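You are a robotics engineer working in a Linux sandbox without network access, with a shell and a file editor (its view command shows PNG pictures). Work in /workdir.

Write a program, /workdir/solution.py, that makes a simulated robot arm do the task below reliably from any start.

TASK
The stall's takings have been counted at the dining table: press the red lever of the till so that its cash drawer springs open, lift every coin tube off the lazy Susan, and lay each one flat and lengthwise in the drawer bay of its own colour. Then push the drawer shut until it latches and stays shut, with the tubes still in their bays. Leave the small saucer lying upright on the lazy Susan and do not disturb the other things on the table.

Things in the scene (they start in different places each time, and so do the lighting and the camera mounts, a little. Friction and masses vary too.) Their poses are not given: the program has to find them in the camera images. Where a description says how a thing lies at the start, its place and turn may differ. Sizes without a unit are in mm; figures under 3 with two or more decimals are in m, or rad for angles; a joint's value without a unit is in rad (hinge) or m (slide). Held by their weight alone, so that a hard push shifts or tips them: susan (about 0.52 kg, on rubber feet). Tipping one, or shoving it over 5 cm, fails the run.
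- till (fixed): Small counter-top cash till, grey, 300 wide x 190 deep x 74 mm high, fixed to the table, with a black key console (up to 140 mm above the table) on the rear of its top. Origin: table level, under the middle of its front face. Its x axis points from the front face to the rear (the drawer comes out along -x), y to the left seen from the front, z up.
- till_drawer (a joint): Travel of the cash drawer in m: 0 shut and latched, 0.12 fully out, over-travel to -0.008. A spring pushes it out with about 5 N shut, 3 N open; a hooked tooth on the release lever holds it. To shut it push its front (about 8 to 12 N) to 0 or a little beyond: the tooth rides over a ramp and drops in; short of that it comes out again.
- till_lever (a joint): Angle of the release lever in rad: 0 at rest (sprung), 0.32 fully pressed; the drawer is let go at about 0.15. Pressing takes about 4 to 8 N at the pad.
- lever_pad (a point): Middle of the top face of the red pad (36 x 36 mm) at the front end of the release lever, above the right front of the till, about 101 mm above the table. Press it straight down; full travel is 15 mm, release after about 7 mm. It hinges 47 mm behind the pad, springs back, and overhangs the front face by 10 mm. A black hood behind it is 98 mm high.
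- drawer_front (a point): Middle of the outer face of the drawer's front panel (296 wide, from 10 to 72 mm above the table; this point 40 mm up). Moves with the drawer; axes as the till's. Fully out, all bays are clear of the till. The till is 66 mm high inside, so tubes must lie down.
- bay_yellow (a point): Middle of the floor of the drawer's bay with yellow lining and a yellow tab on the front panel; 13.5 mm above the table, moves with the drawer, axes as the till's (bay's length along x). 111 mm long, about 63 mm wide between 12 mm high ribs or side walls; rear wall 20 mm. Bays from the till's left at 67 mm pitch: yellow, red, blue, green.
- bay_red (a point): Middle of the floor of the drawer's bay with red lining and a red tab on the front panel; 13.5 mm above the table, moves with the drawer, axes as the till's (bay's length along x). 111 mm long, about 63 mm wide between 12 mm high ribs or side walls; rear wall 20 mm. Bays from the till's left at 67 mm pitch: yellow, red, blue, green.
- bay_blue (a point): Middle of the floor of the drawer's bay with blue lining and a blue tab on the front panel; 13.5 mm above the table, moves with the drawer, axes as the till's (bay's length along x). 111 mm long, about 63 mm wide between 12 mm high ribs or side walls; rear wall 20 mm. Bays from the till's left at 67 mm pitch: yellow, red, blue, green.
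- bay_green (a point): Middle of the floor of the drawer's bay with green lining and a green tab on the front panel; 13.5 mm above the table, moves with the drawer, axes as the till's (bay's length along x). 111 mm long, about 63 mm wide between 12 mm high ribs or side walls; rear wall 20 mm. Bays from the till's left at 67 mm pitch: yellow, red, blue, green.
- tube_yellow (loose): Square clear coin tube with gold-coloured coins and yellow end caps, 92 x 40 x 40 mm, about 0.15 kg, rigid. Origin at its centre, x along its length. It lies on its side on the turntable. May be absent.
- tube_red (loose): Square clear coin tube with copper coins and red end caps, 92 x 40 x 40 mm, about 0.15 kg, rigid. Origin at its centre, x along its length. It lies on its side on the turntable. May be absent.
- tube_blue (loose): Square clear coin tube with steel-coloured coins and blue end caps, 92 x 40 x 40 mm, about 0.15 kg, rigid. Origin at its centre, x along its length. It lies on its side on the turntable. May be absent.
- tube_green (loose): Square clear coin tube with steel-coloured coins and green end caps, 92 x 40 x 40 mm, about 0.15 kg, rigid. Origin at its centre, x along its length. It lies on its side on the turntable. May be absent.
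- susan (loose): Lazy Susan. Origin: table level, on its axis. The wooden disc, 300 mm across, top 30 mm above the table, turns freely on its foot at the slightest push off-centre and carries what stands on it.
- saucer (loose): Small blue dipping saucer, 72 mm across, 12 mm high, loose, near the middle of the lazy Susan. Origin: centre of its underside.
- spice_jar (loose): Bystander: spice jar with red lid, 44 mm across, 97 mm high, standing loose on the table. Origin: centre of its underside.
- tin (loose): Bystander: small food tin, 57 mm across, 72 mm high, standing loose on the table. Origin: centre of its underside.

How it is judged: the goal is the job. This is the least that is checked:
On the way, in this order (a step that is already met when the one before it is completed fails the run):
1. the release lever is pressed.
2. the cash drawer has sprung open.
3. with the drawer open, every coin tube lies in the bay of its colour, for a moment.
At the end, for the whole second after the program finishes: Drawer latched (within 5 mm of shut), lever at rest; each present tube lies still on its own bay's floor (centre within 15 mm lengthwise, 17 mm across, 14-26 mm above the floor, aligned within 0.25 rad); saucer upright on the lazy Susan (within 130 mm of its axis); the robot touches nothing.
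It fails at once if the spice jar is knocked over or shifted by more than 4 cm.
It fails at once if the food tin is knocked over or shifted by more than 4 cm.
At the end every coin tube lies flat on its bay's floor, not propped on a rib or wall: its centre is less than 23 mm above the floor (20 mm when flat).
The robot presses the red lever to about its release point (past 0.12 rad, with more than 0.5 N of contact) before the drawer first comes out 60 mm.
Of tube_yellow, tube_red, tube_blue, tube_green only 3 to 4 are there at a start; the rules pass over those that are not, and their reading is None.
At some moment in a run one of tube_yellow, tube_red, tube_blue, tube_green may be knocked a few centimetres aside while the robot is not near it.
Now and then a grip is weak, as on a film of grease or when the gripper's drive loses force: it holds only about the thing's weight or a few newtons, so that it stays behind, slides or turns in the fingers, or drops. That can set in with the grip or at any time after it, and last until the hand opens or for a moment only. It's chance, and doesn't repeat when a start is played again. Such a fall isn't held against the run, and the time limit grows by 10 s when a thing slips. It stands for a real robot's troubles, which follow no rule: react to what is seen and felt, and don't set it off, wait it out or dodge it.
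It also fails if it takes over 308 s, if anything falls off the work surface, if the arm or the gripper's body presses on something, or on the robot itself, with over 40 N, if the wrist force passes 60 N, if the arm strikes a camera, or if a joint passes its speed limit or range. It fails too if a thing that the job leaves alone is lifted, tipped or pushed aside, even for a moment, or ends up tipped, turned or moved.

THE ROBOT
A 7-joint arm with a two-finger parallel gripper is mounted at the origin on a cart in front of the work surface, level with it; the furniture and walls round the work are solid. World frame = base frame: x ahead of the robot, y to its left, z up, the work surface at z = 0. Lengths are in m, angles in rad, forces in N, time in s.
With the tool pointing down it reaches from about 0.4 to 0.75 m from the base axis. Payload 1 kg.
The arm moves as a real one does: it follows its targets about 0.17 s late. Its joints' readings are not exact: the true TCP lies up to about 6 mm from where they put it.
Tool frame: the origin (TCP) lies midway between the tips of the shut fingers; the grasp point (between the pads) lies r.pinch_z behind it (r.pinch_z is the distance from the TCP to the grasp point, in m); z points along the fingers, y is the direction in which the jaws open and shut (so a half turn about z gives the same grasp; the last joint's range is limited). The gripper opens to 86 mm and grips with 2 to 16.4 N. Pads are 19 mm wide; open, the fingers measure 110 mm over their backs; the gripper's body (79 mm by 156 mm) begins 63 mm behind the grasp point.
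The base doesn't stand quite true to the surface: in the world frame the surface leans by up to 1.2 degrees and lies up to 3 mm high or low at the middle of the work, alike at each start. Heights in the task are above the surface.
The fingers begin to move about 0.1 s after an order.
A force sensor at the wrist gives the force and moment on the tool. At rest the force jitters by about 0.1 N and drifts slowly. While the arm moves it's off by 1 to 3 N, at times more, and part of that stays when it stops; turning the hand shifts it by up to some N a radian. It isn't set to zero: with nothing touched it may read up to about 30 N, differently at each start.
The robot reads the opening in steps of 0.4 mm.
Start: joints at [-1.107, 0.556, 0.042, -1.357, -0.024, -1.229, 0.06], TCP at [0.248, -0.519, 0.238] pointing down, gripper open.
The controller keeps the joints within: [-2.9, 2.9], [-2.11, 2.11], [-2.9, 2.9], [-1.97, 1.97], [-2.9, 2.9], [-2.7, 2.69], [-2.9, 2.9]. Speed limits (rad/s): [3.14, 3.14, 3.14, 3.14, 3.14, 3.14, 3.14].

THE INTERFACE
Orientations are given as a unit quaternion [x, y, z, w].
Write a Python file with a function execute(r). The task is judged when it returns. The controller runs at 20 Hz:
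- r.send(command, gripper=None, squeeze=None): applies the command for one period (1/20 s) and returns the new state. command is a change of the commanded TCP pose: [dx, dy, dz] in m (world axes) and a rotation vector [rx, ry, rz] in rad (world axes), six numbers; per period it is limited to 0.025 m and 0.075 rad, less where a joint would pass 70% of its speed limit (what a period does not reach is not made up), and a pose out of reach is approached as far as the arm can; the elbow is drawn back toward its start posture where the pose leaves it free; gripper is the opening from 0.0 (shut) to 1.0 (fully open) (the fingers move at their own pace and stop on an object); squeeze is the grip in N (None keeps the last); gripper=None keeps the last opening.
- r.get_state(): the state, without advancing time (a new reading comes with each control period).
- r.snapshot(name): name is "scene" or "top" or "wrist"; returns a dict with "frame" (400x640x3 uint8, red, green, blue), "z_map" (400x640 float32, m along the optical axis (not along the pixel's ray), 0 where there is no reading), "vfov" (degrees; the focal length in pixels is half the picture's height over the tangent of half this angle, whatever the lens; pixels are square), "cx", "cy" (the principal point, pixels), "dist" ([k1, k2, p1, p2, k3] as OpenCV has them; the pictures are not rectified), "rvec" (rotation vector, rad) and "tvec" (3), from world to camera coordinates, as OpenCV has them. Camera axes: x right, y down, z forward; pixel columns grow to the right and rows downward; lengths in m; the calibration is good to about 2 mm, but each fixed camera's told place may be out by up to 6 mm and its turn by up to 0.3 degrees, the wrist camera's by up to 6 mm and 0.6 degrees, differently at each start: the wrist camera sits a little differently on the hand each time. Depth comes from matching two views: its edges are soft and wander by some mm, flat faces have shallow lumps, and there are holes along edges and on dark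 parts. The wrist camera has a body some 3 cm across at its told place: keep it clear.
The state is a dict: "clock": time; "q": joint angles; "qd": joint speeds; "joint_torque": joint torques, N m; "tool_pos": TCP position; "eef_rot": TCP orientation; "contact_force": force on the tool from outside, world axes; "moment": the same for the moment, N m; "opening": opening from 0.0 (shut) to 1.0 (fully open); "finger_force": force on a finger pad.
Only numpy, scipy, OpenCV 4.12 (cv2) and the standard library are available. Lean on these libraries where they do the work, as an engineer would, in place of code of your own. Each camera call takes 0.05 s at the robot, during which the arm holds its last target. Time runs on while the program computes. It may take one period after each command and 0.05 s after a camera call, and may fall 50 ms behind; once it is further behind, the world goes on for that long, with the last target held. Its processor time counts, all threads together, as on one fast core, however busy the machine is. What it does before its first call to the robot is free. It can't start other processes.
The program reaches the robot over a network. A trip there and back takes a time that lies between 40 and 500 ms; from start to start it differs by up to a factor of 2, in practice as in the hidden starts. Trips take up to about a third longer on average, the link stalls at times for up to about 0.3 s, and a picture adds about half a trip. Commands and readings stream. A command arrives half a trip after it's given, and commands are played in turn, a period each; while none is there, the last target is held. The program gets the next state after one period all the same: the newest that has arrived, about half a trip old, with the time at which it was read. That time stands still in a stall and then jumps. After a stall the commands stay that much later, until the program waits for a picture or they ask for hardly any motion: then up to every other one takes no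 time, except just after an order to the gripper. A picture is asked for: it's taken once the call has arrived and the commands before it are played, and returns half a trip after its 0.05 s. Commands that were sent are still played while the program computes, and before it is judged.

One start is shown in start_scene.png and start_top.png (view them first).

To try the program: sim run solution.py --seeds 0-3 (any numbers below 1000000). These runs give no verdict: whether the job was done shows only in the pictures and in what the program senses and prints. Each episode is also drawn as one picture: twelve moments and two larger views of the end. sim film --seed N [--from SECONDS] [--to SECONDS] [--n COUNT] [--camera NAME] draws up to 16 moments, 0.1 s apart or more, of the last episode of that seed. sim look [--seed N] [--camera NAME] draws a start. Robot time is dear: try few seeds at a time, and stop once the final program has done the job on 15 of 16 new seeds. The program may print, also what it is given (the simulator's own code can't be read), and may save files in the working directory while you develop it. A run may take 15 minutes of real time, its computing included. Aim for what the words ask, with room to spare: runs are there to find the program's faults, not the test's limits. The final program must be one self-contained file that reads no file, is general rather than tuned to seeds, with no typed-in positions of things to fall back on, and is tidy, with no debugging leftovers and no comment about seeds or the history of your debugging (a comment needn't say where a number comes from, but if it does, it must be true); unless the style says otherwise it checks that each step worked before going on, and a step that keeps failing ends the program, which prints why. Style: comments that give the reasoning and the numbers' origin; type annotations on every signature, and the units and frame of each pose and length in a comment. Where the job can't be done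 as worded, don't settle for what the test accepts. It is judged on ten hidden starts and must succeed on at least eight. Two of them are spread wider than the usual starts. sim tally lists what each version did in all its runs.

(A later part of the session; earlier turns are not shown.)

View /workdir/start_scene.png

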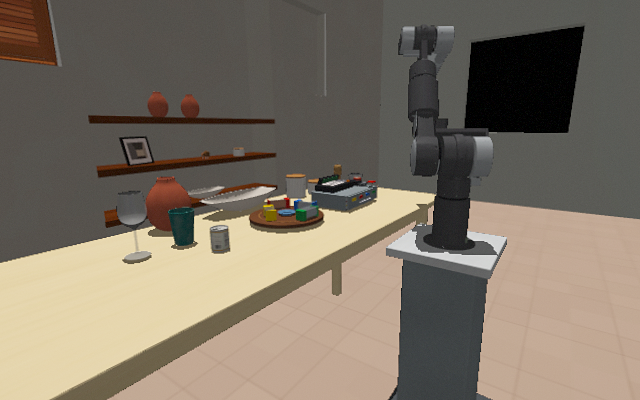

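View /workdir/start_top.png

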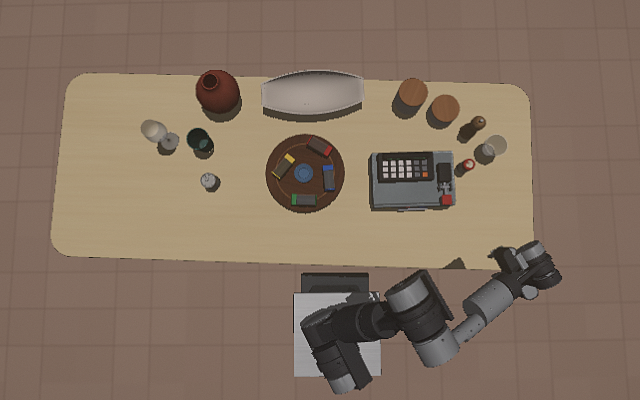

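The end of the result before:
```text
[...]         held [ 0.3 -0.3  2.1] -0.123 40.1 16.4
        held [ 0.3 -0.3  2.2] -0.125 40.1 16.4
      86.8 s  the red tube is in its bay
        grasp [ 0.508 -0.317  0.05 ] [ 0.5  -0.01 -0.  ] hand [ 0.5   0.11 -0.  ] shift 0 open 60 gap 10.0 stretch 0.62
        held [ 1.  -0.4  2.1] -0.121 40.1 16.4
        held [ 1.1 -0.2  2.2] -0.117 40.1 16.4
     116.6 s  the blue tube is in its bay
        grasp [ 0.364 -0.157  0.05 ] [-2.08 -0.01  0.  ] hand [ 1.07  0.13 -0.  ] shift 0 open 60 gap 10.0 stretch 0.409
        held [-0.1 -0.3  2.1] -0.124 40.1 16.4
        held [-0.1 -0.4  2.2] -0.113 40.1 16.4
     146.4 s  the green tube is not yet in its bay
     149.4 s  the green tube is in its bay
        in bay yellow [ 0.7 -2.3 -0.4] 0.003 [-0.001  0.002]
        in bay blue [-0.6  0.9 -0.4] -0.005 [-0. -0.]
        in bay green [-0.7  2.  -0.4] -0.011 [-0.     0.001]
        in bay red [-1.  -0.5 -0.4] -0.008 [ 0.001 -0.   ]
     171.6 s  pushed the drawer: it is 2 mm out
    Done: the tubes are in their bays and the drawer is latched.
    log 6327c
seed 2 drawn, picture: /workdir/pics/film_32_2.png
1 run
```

```bash
cd /workdir; cat > fin.py <<'E'
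import sys,re,subprocess,cv2,numpy as np
out=subprocess.run(['sim','run','solution.py','--seeds',sys.argv[1]],capture_output=True,text=True).stdout;print(out);open('final.log','a').write(out)
def pic(*a): return cv2.imread(re.search(r'picture: (\S+)',subprocess.run(['sim',*map(str,a)],capture_output=True,text=True).stdout).group(1))
rows=[]
for seed,f in re.findall(r'seed (\d+) drawn, picture: (\S+)',out):
    blk=re.search(rf'seed {seed}: .*?(?=\nseed |\Z)',out,re.S).group(0);m=re.findall(r'([\d.]+) s  pushed',blk)
    film=cv2.imread(f);st=pic('look','--seed',seed,'--camera','top')
    t=float(m[-1])-13.6 if m else 20
    pre=pic('film','--seed',seed,'--from',t-1,'--to',t,'--n',2,'--camera','wrist');w=pre.shape[1]
    pre=pre[:,:pre.shape[0]*4//3]
    z=lambda i,w=440:cv2.resize(i,(w,300),interpolation=cv2.INTER_AREA)
    r=np.hstack([z(st[30:330,120:560]),z(pre,400),z(film[675:,:600],400),z(film[675:,600:][59:397,66:563])]);cv2.putText(r,seed,(5,25),0,.9,(0,0,255),2);rows.append(r)
cv2.imwrite('m.png',np.vstack(rows))
E
python3 fin.py 101-104
```

View /workdir/m.png

```text
seed 101: ran (130.0 s, 3.18 s of it while the program computed)
  peaks (forces smoothed over 0.04 s; joint_speed as a share of its limit): {'wrist_N': 12.43, 'joint_speed': 0.55}
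  printed:
       7.8 s  tubes on the lazy Susan: yellow, green, red
      20.2 s  pressed the lever: the drawer is 121 mm out
      50.4 s  the green tube is in its bay
      78.3 s  the red tube is in its bay
     105.8 s  the yellow tube is in its bay
     128.6 s  pushed the drawer: it is 2 mm out
    Done: the tubes are in their bays and the drawer is latched.
seed 102: ran (177.38 s, 3.96 s of it while the program computed)
  peaks (forces smoothed over 0.04 s; joint_speed as a share of its limit): {'wrist_N': 12.86, 'joint_speed': 0.35}
  printed:
       8.6 s  tubes on the lazy Susan: red, yellow, green, blue
      23.0 s  pressed the lever: the drawer is 121 mm out
      60.1 s  the green tube is in its bay
      92.1 s  the blue tube is in its bay
     121.9 s  the red tube is in its bay
     150.4 s  the yellow tube is in its bay
     175.9 s  pushed the drawer: it is 2 mm out
    Done: the tubes are in their bays and the drawer is latched.
seed 103: ran (141.26 s, 2.98 s of it while the program computed)
  peaks (forces smoothed over 0.04 s; joint_speed as a share of its limit): {'wrist_N': 11.82, 'joint_speed': 0.31}
  printed:
       8.7 s  tubes on the lazy Susan: red, yellow, green
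      22.9 s  pressed the lever: the drawer is 120 mm out
      58.2 s  the green tube is in its bay
      88.5 s  the red tube is in its bay
     115.8 s  the yellow tube is in its bay
     139.8 s  pushed the drawer: it is 1 mm out
    Done: the tubes are in their bays and the drawer is latched.
seed 104: ran (136.85 s, 2.9 s of it while the program computed)
  peaks (forces smoothed over 0.04 s; joint_speed as a share of its limit): {'wrist_N': 12.59, 'joint_speed': 0.25}
  printed:
       5.7 s  tubes on the lazy Susan: red, green, blue
      21.1 s  pressed the lever: the drawer is 120 mm out
      52.2 s  the red tube is in its bay
      81.9 s  the blue tube is in its bay
     111.1 s  the green tube is in its bay
     135.4 s  pushed the drawer: it is 1 mm out
    Done: the tubes are in their bays and the drawer is latched.
seed 101 drawn, picture: /workdir/pics/film_36_101.png
seed 102 drawn, picture: /workdir/pics/film_36_102.png
seed 103 drawn, picture: /workdir/pics/film_36_103.png
seed 104 drawn, picture: /workdir/pics/film_36_104.png
4 run
```

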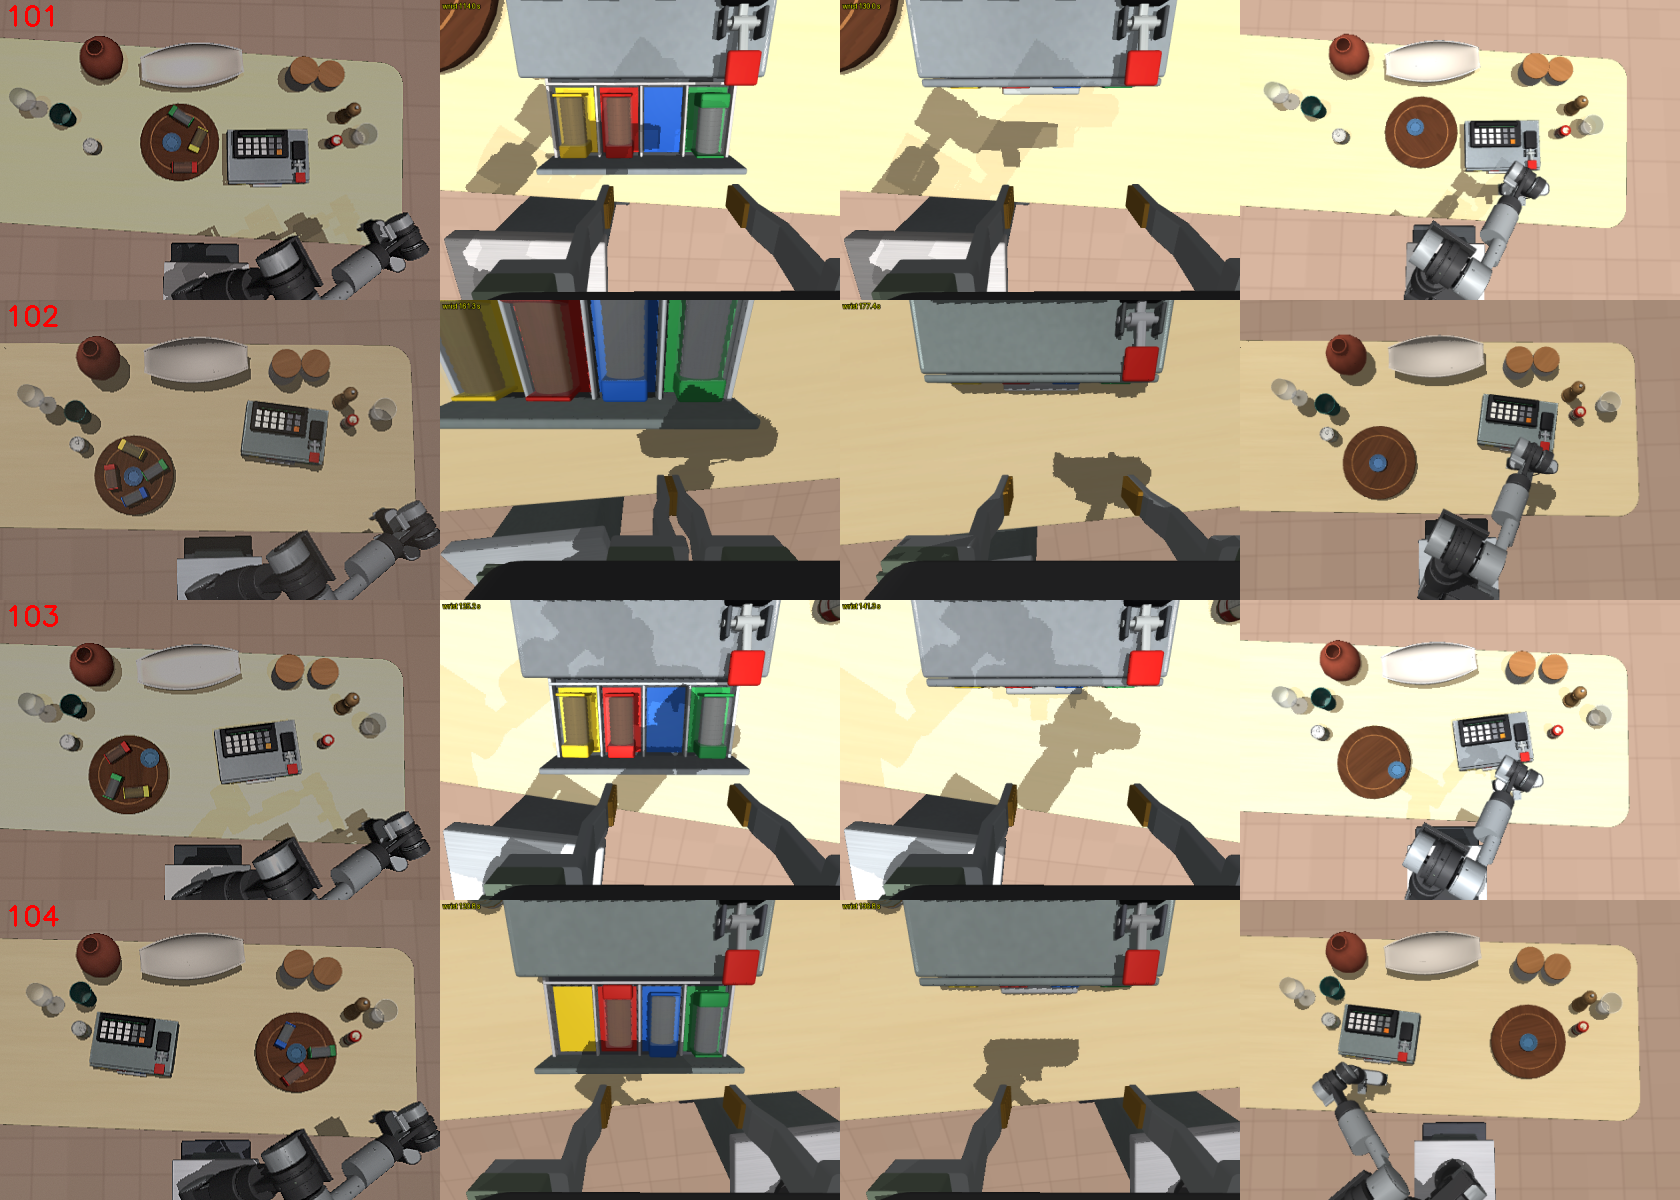

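```bash
cd /workdir; sed -i 's/-13.6/-14.0/' fin.py; python3 fin.py 105-108
```

View /workdir/m.png

```text
seed 105: ran (161.54 s, 4.33 s of it while the program computed)
  peaks (forces smoothed over 0.04 s; joint_speed as a share of its limit): {'wrist_N': 13.99, 'joint_speed': 0.21}
  printed:
       6.4 s  tubes on the lazy Susan: blue, red, yellow, green
      19.1 s  pressed the lever: the drawer is 120 mm out
      45.5 s  the yellow tube is in its bay
      74.9 s  the red tube is in its bay
     105.8 s  the blue tube is in its bay
     135.5 s  the green tube is in its bay
     160.1 s  pushed the drawer: it is 1 mm out
    Done: the tubes are in their bays and the drawer is latched.
seed 106: ran (135.63 s, 3.23 s of it while the program computed)
  peaks (forces smoothed over 0.04 s; joint_speed as a share of its limit): {'wrist_N': 12.35, 'joint_speed': 0.42}
  printed:
       8.1 s  tubes on the lazy Susan: blue, green, yellow
      20.8 s  pressed the lever: the drawer is 120 mm out
      48.9 s  the green tube is in its bay
      77.3 s  the blue tube is in its bay
     111.1 s  the yellow tube is in its bay
     134.2 s  pushed the drawer: it is 1 mm out
    Done: the tubes are in their bays and the drawer is latched.
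seed 107: ran (133.32 s, 2.98 s of it while the program computed)
  peaks (forces smoothed over 0.04 s; joint_speed as a share of its limit): {'wrist_N': 12.96, 'joint_speed': 0.35}
  printed:
       6.9 s  tubes on the lazy Susan: red, blue, yellow
      20.0 s  pressed the lever: the drawer is 120 mm out
      48.7 s  the yellow tube is in its bay
      80.5 s  the red tube is in its bay
     107.6 s  the blue tube is in its bay
     131.9 s  pushed the drawer: it is 1 mm out
    Done: the tubes are in their bays and the drawer is latched.
seed 108: ran (134.33 s, 3.28 s of it while the program computed)
  peaks (forces smoothed over 0.04 s; joint_speed as a share of its limit): {'wrist_N': 12.58, 'joint_speed': 0.38}
  printed:
       6.8 s  tubes on the lazy Susan: green, red, yellow
      20.4 s  pressed the lever: the drawer is 120 mm out
      48.3 s  the yellow tube is in its bay
      79.7 s  the red tube is in its bay
     108.5 s  the green tube is in its bay
     132.9 s  pushed the drawer: it is 1 mm out
    Done: the tubes are in their bays and the drawer is latched.
seed 105 drawn, picture: /workdir/pics/film_40_105.png
seed 106 drawn, picture: /workdir/pics/film_40_106.png
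seed 107 drawn, picture: /workdir/pics/film_40_107.png
seed 108 drawn, picture: /workdir/pics/film_40_108.png
4 run
```

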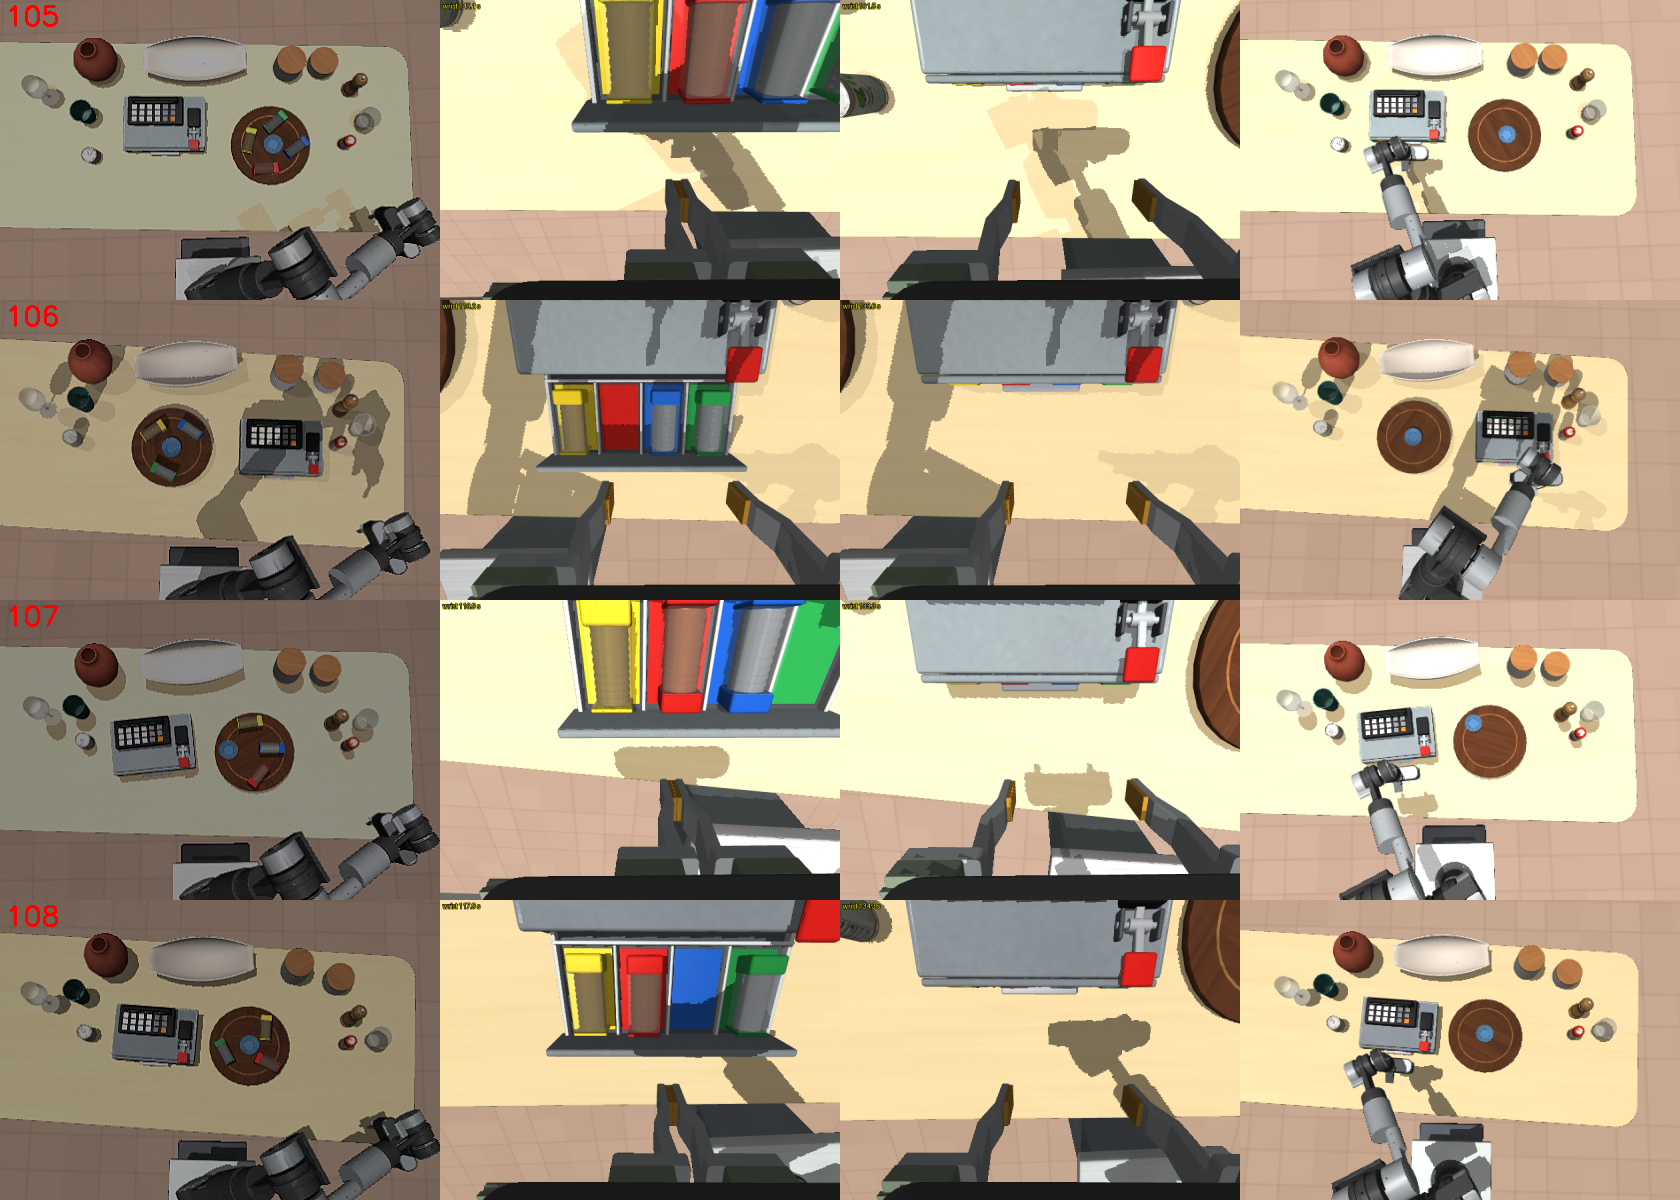

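```bash
cd /workdir; sed -i 's/-14.0/-15.0/' fin.py; python3 fin.py 109-112; cp m.png m3.png; python3 fin.py 113-116; sim film --seed 105 --from 142 --to 145 --n 4 --camera wrist
```

View /workdir/m3.png

View /workdir/m.png

```text
seed 109: ran (123.41 s, 3.23 s of it while the program computed)
  peaks (forces smoothed over 0.04 s; joint_speed as a share of its limit): {'wrist_N': 12.49, 'joint_speed': 0.28}
  printed:
       8.4 s  tubes on the lazy Susan: red, blue, green
      21.6 s  pressed the lever: the drawer is 120 mm out
      49.4 s  the green tube is in its bay
      74.7 s  the blue tube is in its bay
      99.9 s  the red tube is in its bay
     122.0 s  pushed the drawer: it is 1 mm out
    Done: the tubes are in their bays and the drawer is latched.
seed 110: ran (145.01 s, 4.38 s of it while the program computed)
  peaks (forces smoothed over 0.04 s; joint_speed as a share of its limit): {'wrist_N': 12.8, 'joint_speed': 0.37}
  printed:
       7.8 s  tubes on the lazy Susan: blue, red, yellow
      22.9 s  pressed the lever: the drawer is 120 mm out
      49.1 s  the blue tube is in its bay
      54.0 s  the red tube is not yet in its bay
      84.9 s  the red tube is not yet in its bay
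      93.2 s  the red tube is in its bay
     121.3 s  the yellow tube is in its bay
     143.6 s  pushed the drawer: it is 2 mm out
    Done: the tubes are in their bays and the drawer is latched.
seed 111: ran (135.27 s, 3.12 s of it while the program computed)
  peaks (forces smoothed over 0.04 s; joint_speed as a share of its limit): {'wrist_N': 12.15, 'joint_speed': 0.36}
  printed:
       7.9 s  tubes on the lazy Susan: green, red, yellow
      21.5 s  pressed the lever: the drawer is 120 mm out
      55.5 s  the green tube is in its bay
      84.0 s  the red tube is in its bay
     110.6 s  the yellow tube is in its bay
     133.9 s  pushed the drawer: it is 1 mm out
    Done: the tubes are in their bays and the drawer is latched.
seed 112: ran (132.8 s, 3.17 s of it while the program computed)
  peaks (forces smoothed over 0.04 s; joint_speed as a share of its limit): {'wrist_N': 13.28, 'joint_speed': 0.3}
  printed:
       6.5 s  tubes on the lazy Susan: red, blue, yellow
      20.3 s  pressed the lever: the drawer is 120 mm out
      50.2 s  the yellow tube is in its bay
      79.2 s  the red tube is in its bay
     105.8 s  the blue tube is in its bay
     131.3 s  pushed the drawer: it is 1 mm out
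    Done: the tubes are in their bays and the drawer is latched.
seed 109 drawn, picture: /workdir/pics/film_44_109.png
seed 110 drawn, picture: /workdir/pics/film_44_110.png
seed 111 drawn, picture: /workdir/pics/film_44_111.png
seed 112 drawn, picture: /workdir/pics/film_44_112.png
4 run

seed 113: ran (156.43 s, 4.11 s of it while the program computed)
  peaks (forces smoothed over 0.04 s; joint_speed as a share of its limit): {'wrist_N': 12.54, 'joint_speed': 0.26}
  printed:
       6.5 s  tubes on the lazy Susan: red, yellow, blue, green
      19.2 s  pressed the lever: the drawer is 120 mm out
      45.5 s  the yellow tube is in its bay
      75.7 s  the red tube is in its bay
     103.0 s  the blue tube is in its bay
     132.3 s  the green tube is in its bay
     155.0 s  pushed the drawer: it is 1 mm out
    Done: the tubes are in their bays and the drawer is latched.
seed 114: ran (169.11 s, 4.27 s of it while the program computed)
  peaks (forces smoothed over 0.04 s; joint_speed as a share of its limit): {'wrist_N': 12.05, 'joint_speed': 0.31}
  printed:
       7.4 s  tubes on the lazy Susan: red, yellow, blue, green
      20.0 s  pressed the lever: the drawer is 120 mm out
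      51.8 s  the green tube is in its bay
      82.4 s  the blue tube is in its bay
     113.8 s  the red tube is in its bay
     142.9 s  the yellow tube is in its bay
     167.7 s  pushed the drawer: it is 1 mm out
    Done: the tubes are in their bays and the drawer is latched.
seed 115: ran (131.04 s, 3.21 s of it while the program computed)
  peaks (forces smoothed over 0.04 s; joint_speed as a share of its limit): {'wrist_N': 12.24, 'joint_speed': 0.3}
  printed:
       7.8 s  tubes on the lazy Susan: green, red, blue
      20.1 s  pressed the lever: the drawer is 120 mm out
      47.3 s  the green tube is in its bay
      78.1 s  the blue tube is in its bay
     107.1 s  the red tube is in its bay
     129.6 s  pushed the drawer: it is 1 mm out
    Done: the tubes are in their bays and the drawer is latched.
seed 116: ran (177.06 s, 4.17 s of it while the program computed)
  peaks (forces smoothed over 0.04 s; joint_speed as a share of its limit): {'wrist_N': 12.14, 'joint_speed': 0.36}
  printed:
       6.4 s  tubes on the lazy Susan: red, yellow, green, blue
      19.4 s  pressed the lever: the drawer is 120 mm out
      50.3 s  the yellow tube is in its bay
      81.8 s  the red tube is in its bay
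      96.2 s  the grip on the blue tube is weak: taking it afresh
      98.8 s  the blue tube is not yet in its bay
     124.8 s  the green tube is in its bay
     151.9 s  the blue tube is in its bay
     175.6 s  pushed the drawer: it is 1 mm out
    Done: the tubes are in their bays and the drawer is latched.
seed 113 drawn, picture: /workdir/pics/film_48_113.png
seed 114 drawn, picture: /workdir/pics/film_48_114.png
seed 115 drawn, picture: /workdir/pics/film_48_115.png
seed 116 drawn, picture: /workdir/pics/film_48_116.png
4 run

picture: /workdir/pics/part_21_105.png
```

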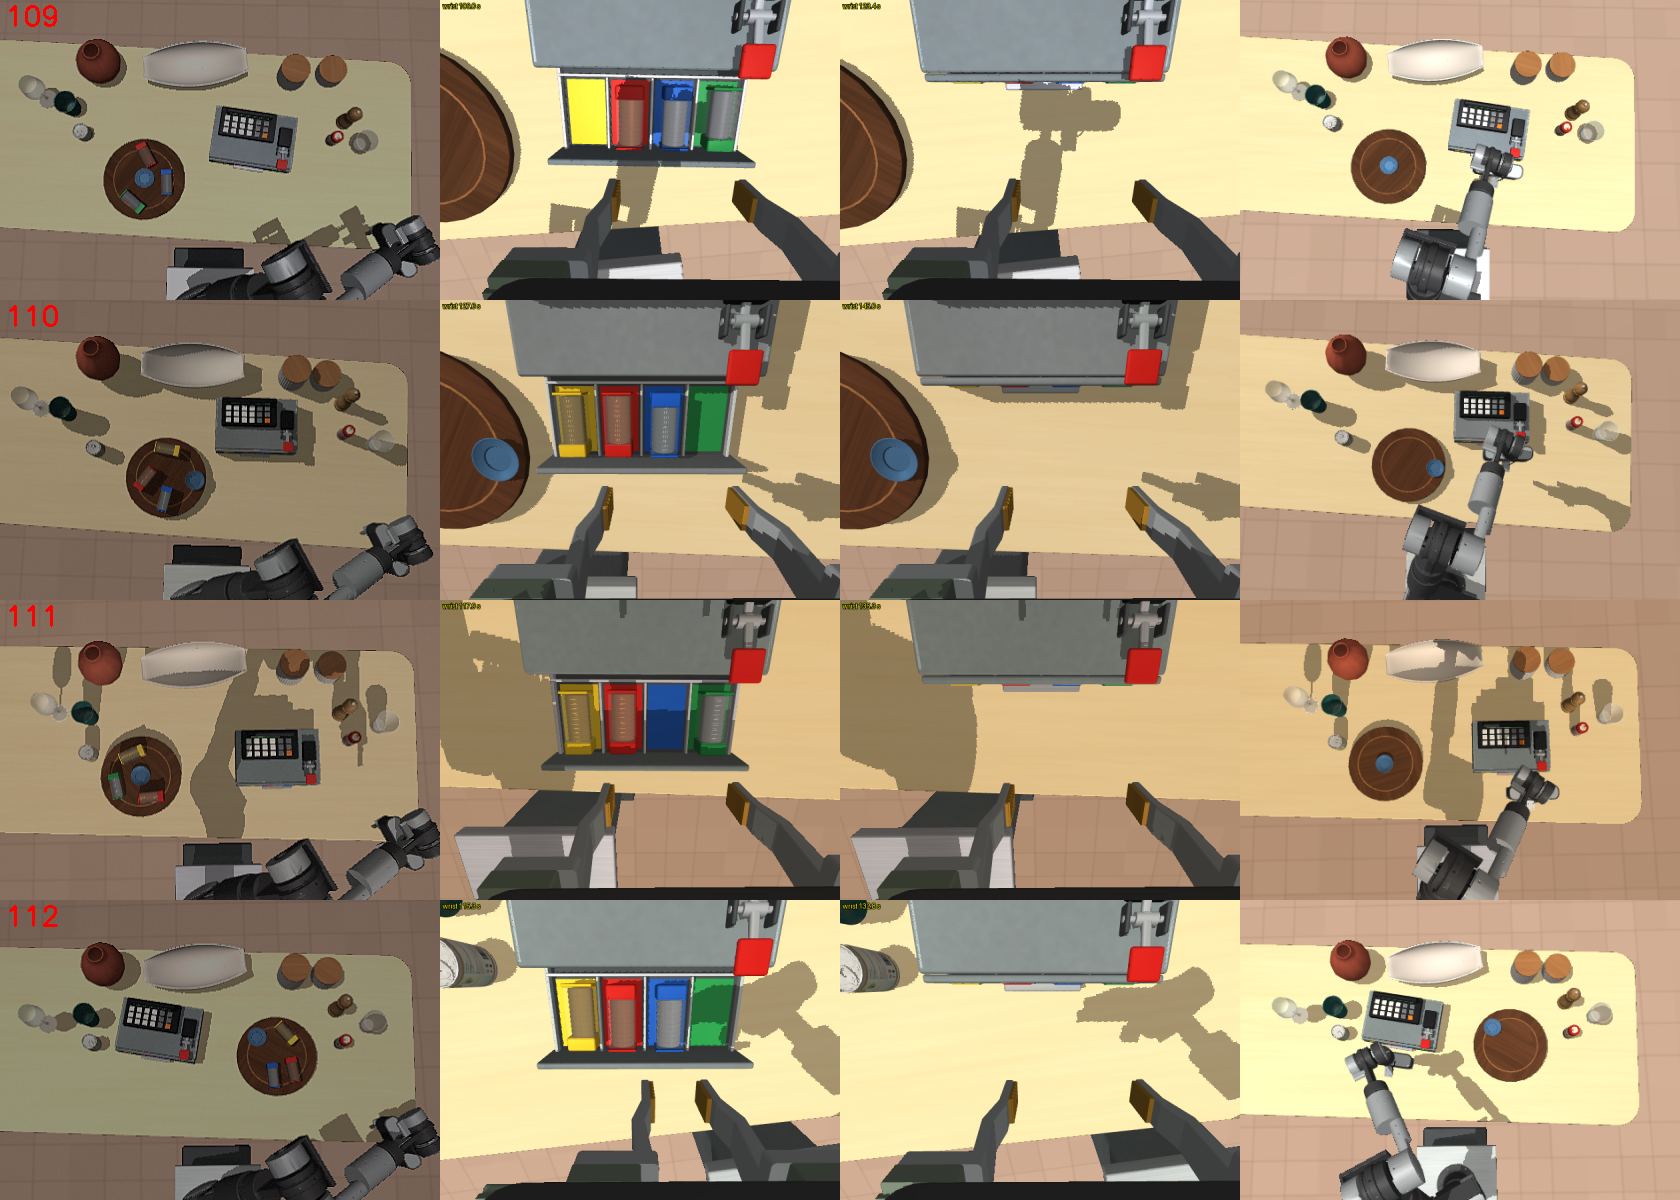

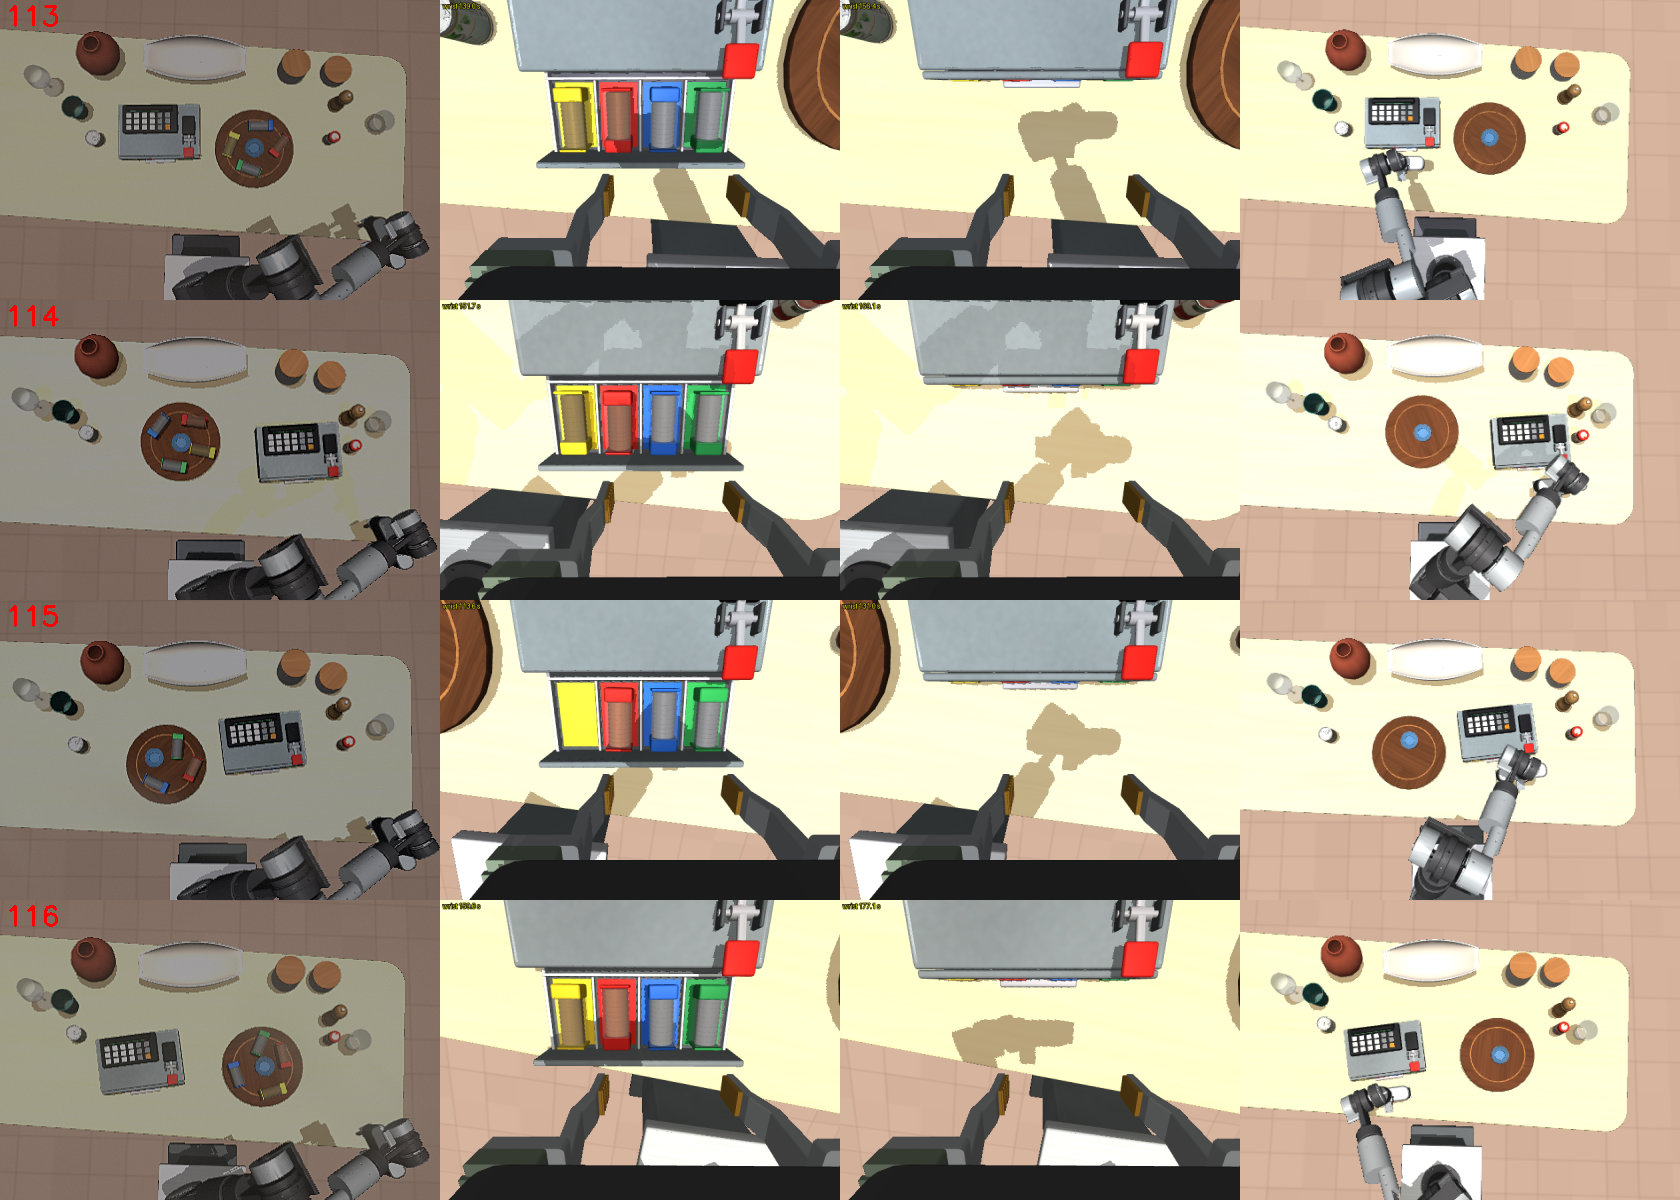

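```bash
cd /workdir; python3 - <<'E'
import subprocess,re,cv2,numpy as np
def pic(*a): return cv2.imread(re.search(r'picture: (\S+)',subprocess.run(['sim',*map(str,a)],capture_output=True,text=True).stdout).group(1))
ims=[pic('film','--seed',110,'--from',a,'--to',b,'--n',4,'--camera','wrist') for a,b in((48,53.8),(56,66),(84.5,93))]+[cv2.imread('pics/part_21_105.png')]
cv2.imwrite('m.png',np.vstack(ims))
E
sim tally | tail -15; grep -nE "open\(|pickle|seed|TODO" solution.py; python3 - <<'E'
import ast
t=ast.parse(open('/workdir/solution.py').read())
print([f.name for f in ast.walk(t) if isinstance(f,ast.FunctionDef) and (f.returns is None or any(a.annotation is None and a.arg!='self' for a in f.args.args))])
src=open('/workdir/solution.py').read();import re
print([n for n in set(re.findall(r'\b[A-Z][A-Z_]{2,}\b',src)+re.findall(r'def (\w+)',src)) if len(re.findall(rf'\b{n}\b',src))==1])
E
```

View /workdir/m.png

```text
versions 1-2: 2 runs
version 3, ex3.py: 1 runs, on seeds 0; peak wrist force 2 N, highest fall 0 mm, largest shift of a thing to be left alone 0 mm
version 4, dev.py: 1 runs, on seeds 0; peak wrist force 12 N, highest fall 0 mm, largest shift of a thing to be left alone 0 mm
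version 5, dev.py: 1 runs, on seeds 0; peak wrist force 12 N, highest fall 0 mm, largest shift of a thing to be left alone 0 mm
version 6, dev.py: 4 runs, on seeds 1-4; peak wrist force 13 N, highest fall 0 mm, largest shift of a thing to be left alone 0 mm
version 7, lk.py: 8 runs, on seeds 1,4-7,9-11; peak wrist force 1 N, highest fall 0 mm, largest shift of a thing to be left alone 0 mm
version 8, dev.py: 4 runs, on seeds 1,5-6,11; peak wrist force 13 N, highest fall 0 mm, largest shift of a thing to be left alone 0 mm
version 9, devi.py: 4 runs, on seeds 5,7-9; peak wrist force 14 N, highest fall 68 mm, largest shift of a thing to be left alone 0 mm
version 10, deva.py: 2 runs, on seeds 5,7; peak wrist force 13 N, highest fall 46 mm, largest shift of a thing to be left alone 0 mm
version 11, devi.py: 2 runs, on seeds 10,12; peak wrist force 12 N, highest fall 58 mm, largest shift of a thing to be left alone 0 mm
version 12, devi.py: 2 runs, on seeds 3,9; peak wrist force 13 N, highest fall 5 mm, largest shift of a thing to be left alone 0 mm
version 13, devi.py: 1 runs, on seeds 2; peak wrist force 12 N, highest fall 0 mm, largest shift of a thing to be left alone 0 mm
version 14, solution.py as it stands: 16 runs, on seeds 101-116; peak wrist force 14 N, highest fall 10 mm, largest shift of a thing to be left alone 0 mm
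321:        seeds = np.linspace(0, len(points) - 1, 40).astype(int)
322:        offsets = points @ normals[seeds].T - (points[seeds] * normals[seeds]).sum(axis=1)
323:        agree = (abs(offsets) < 0.003) & (normals @ normals[seeds].T > 0.95)
[]
['BORDER_CONSTANT', 'HSV', 'CC_STAT_AREA', 'MORPH_GRADIENT', 'execute']
```

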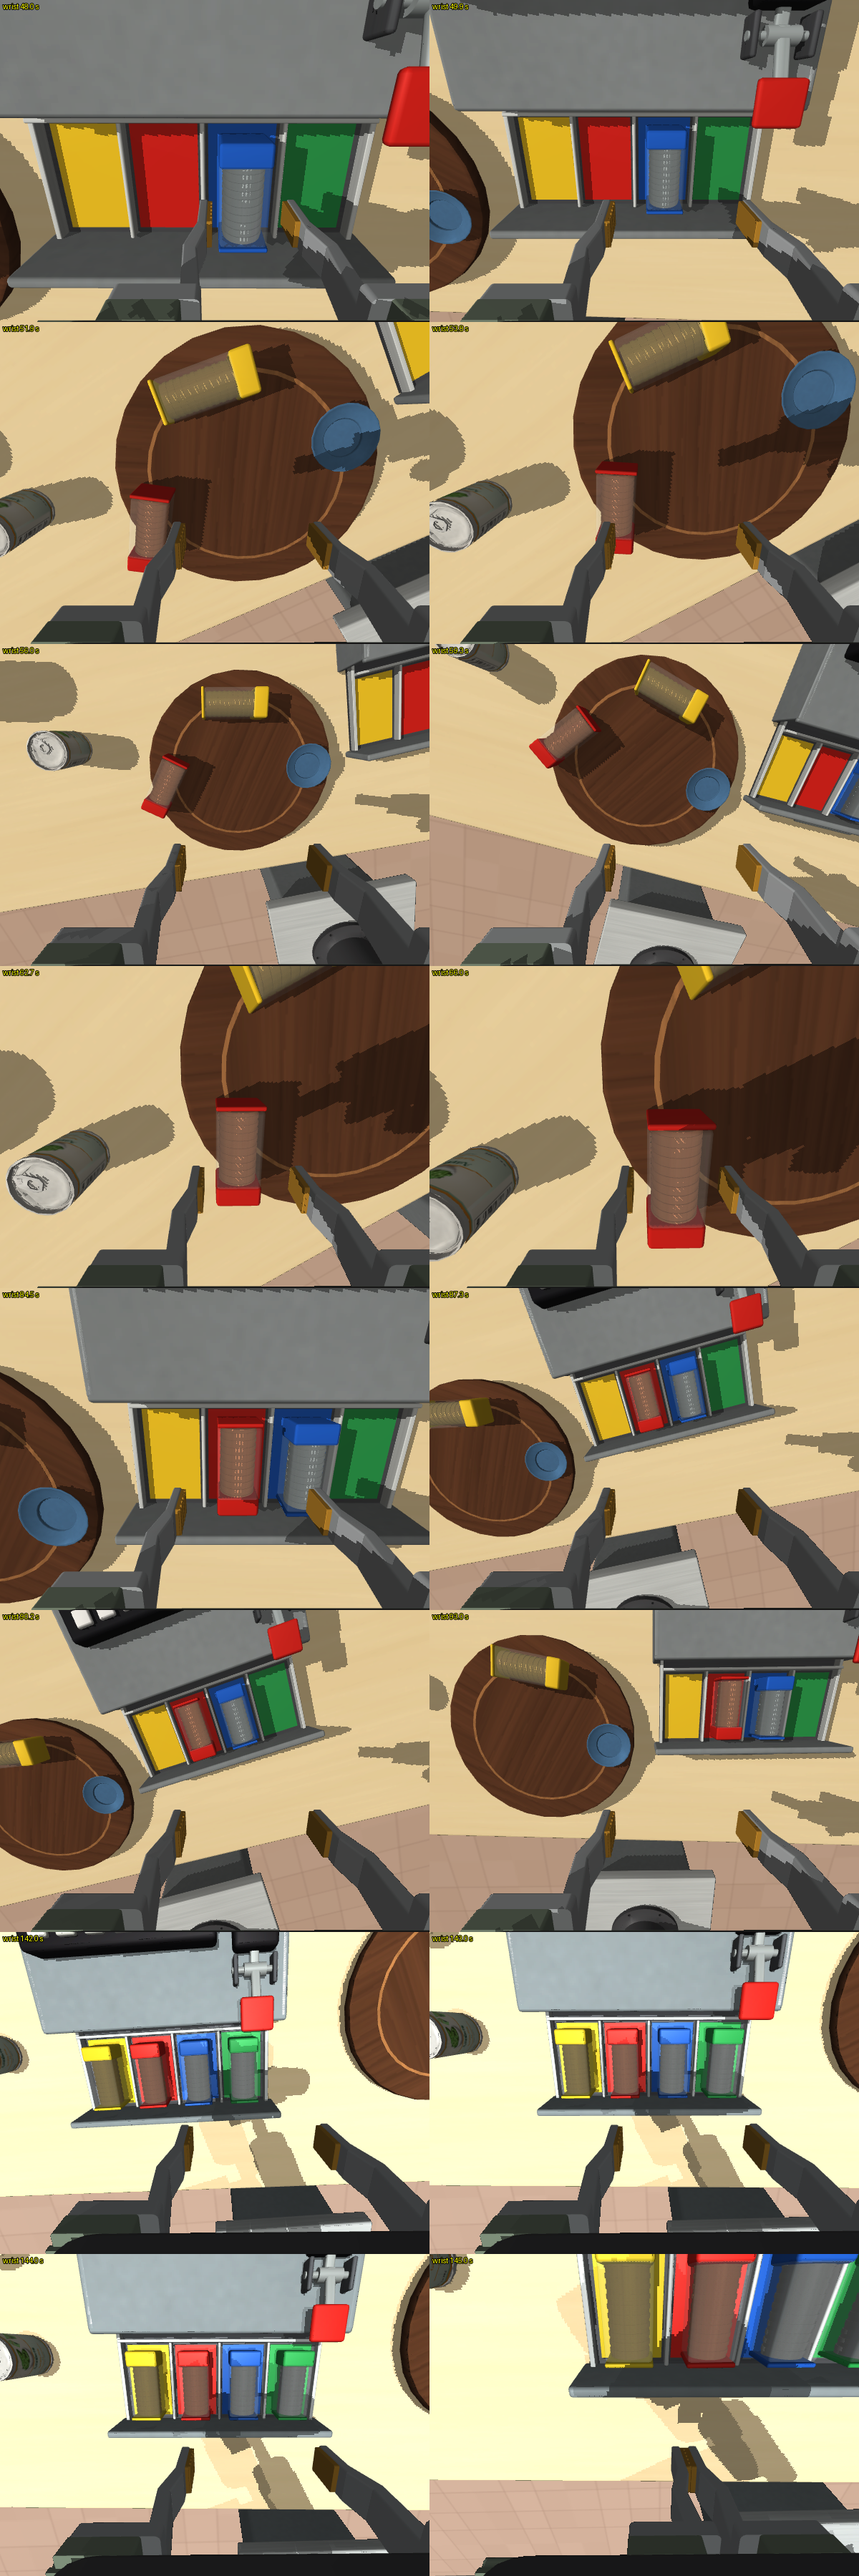

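```bash
cd /workdir; find . -maxdepth 1 -type f ! -name solution.py ! -name 'start_*.png' -delete; rm -rf d __pycache__; ls; sim tally | tail -1
```

```text
pics
solution.py
start_scene.png
start_top.png
version 14, solution.py as it stands: 16 runs, on seeds 101-116; peak wrist force 14 N, highest fall 10 mm, largest shift of a thing to be left alone 0 mm
```

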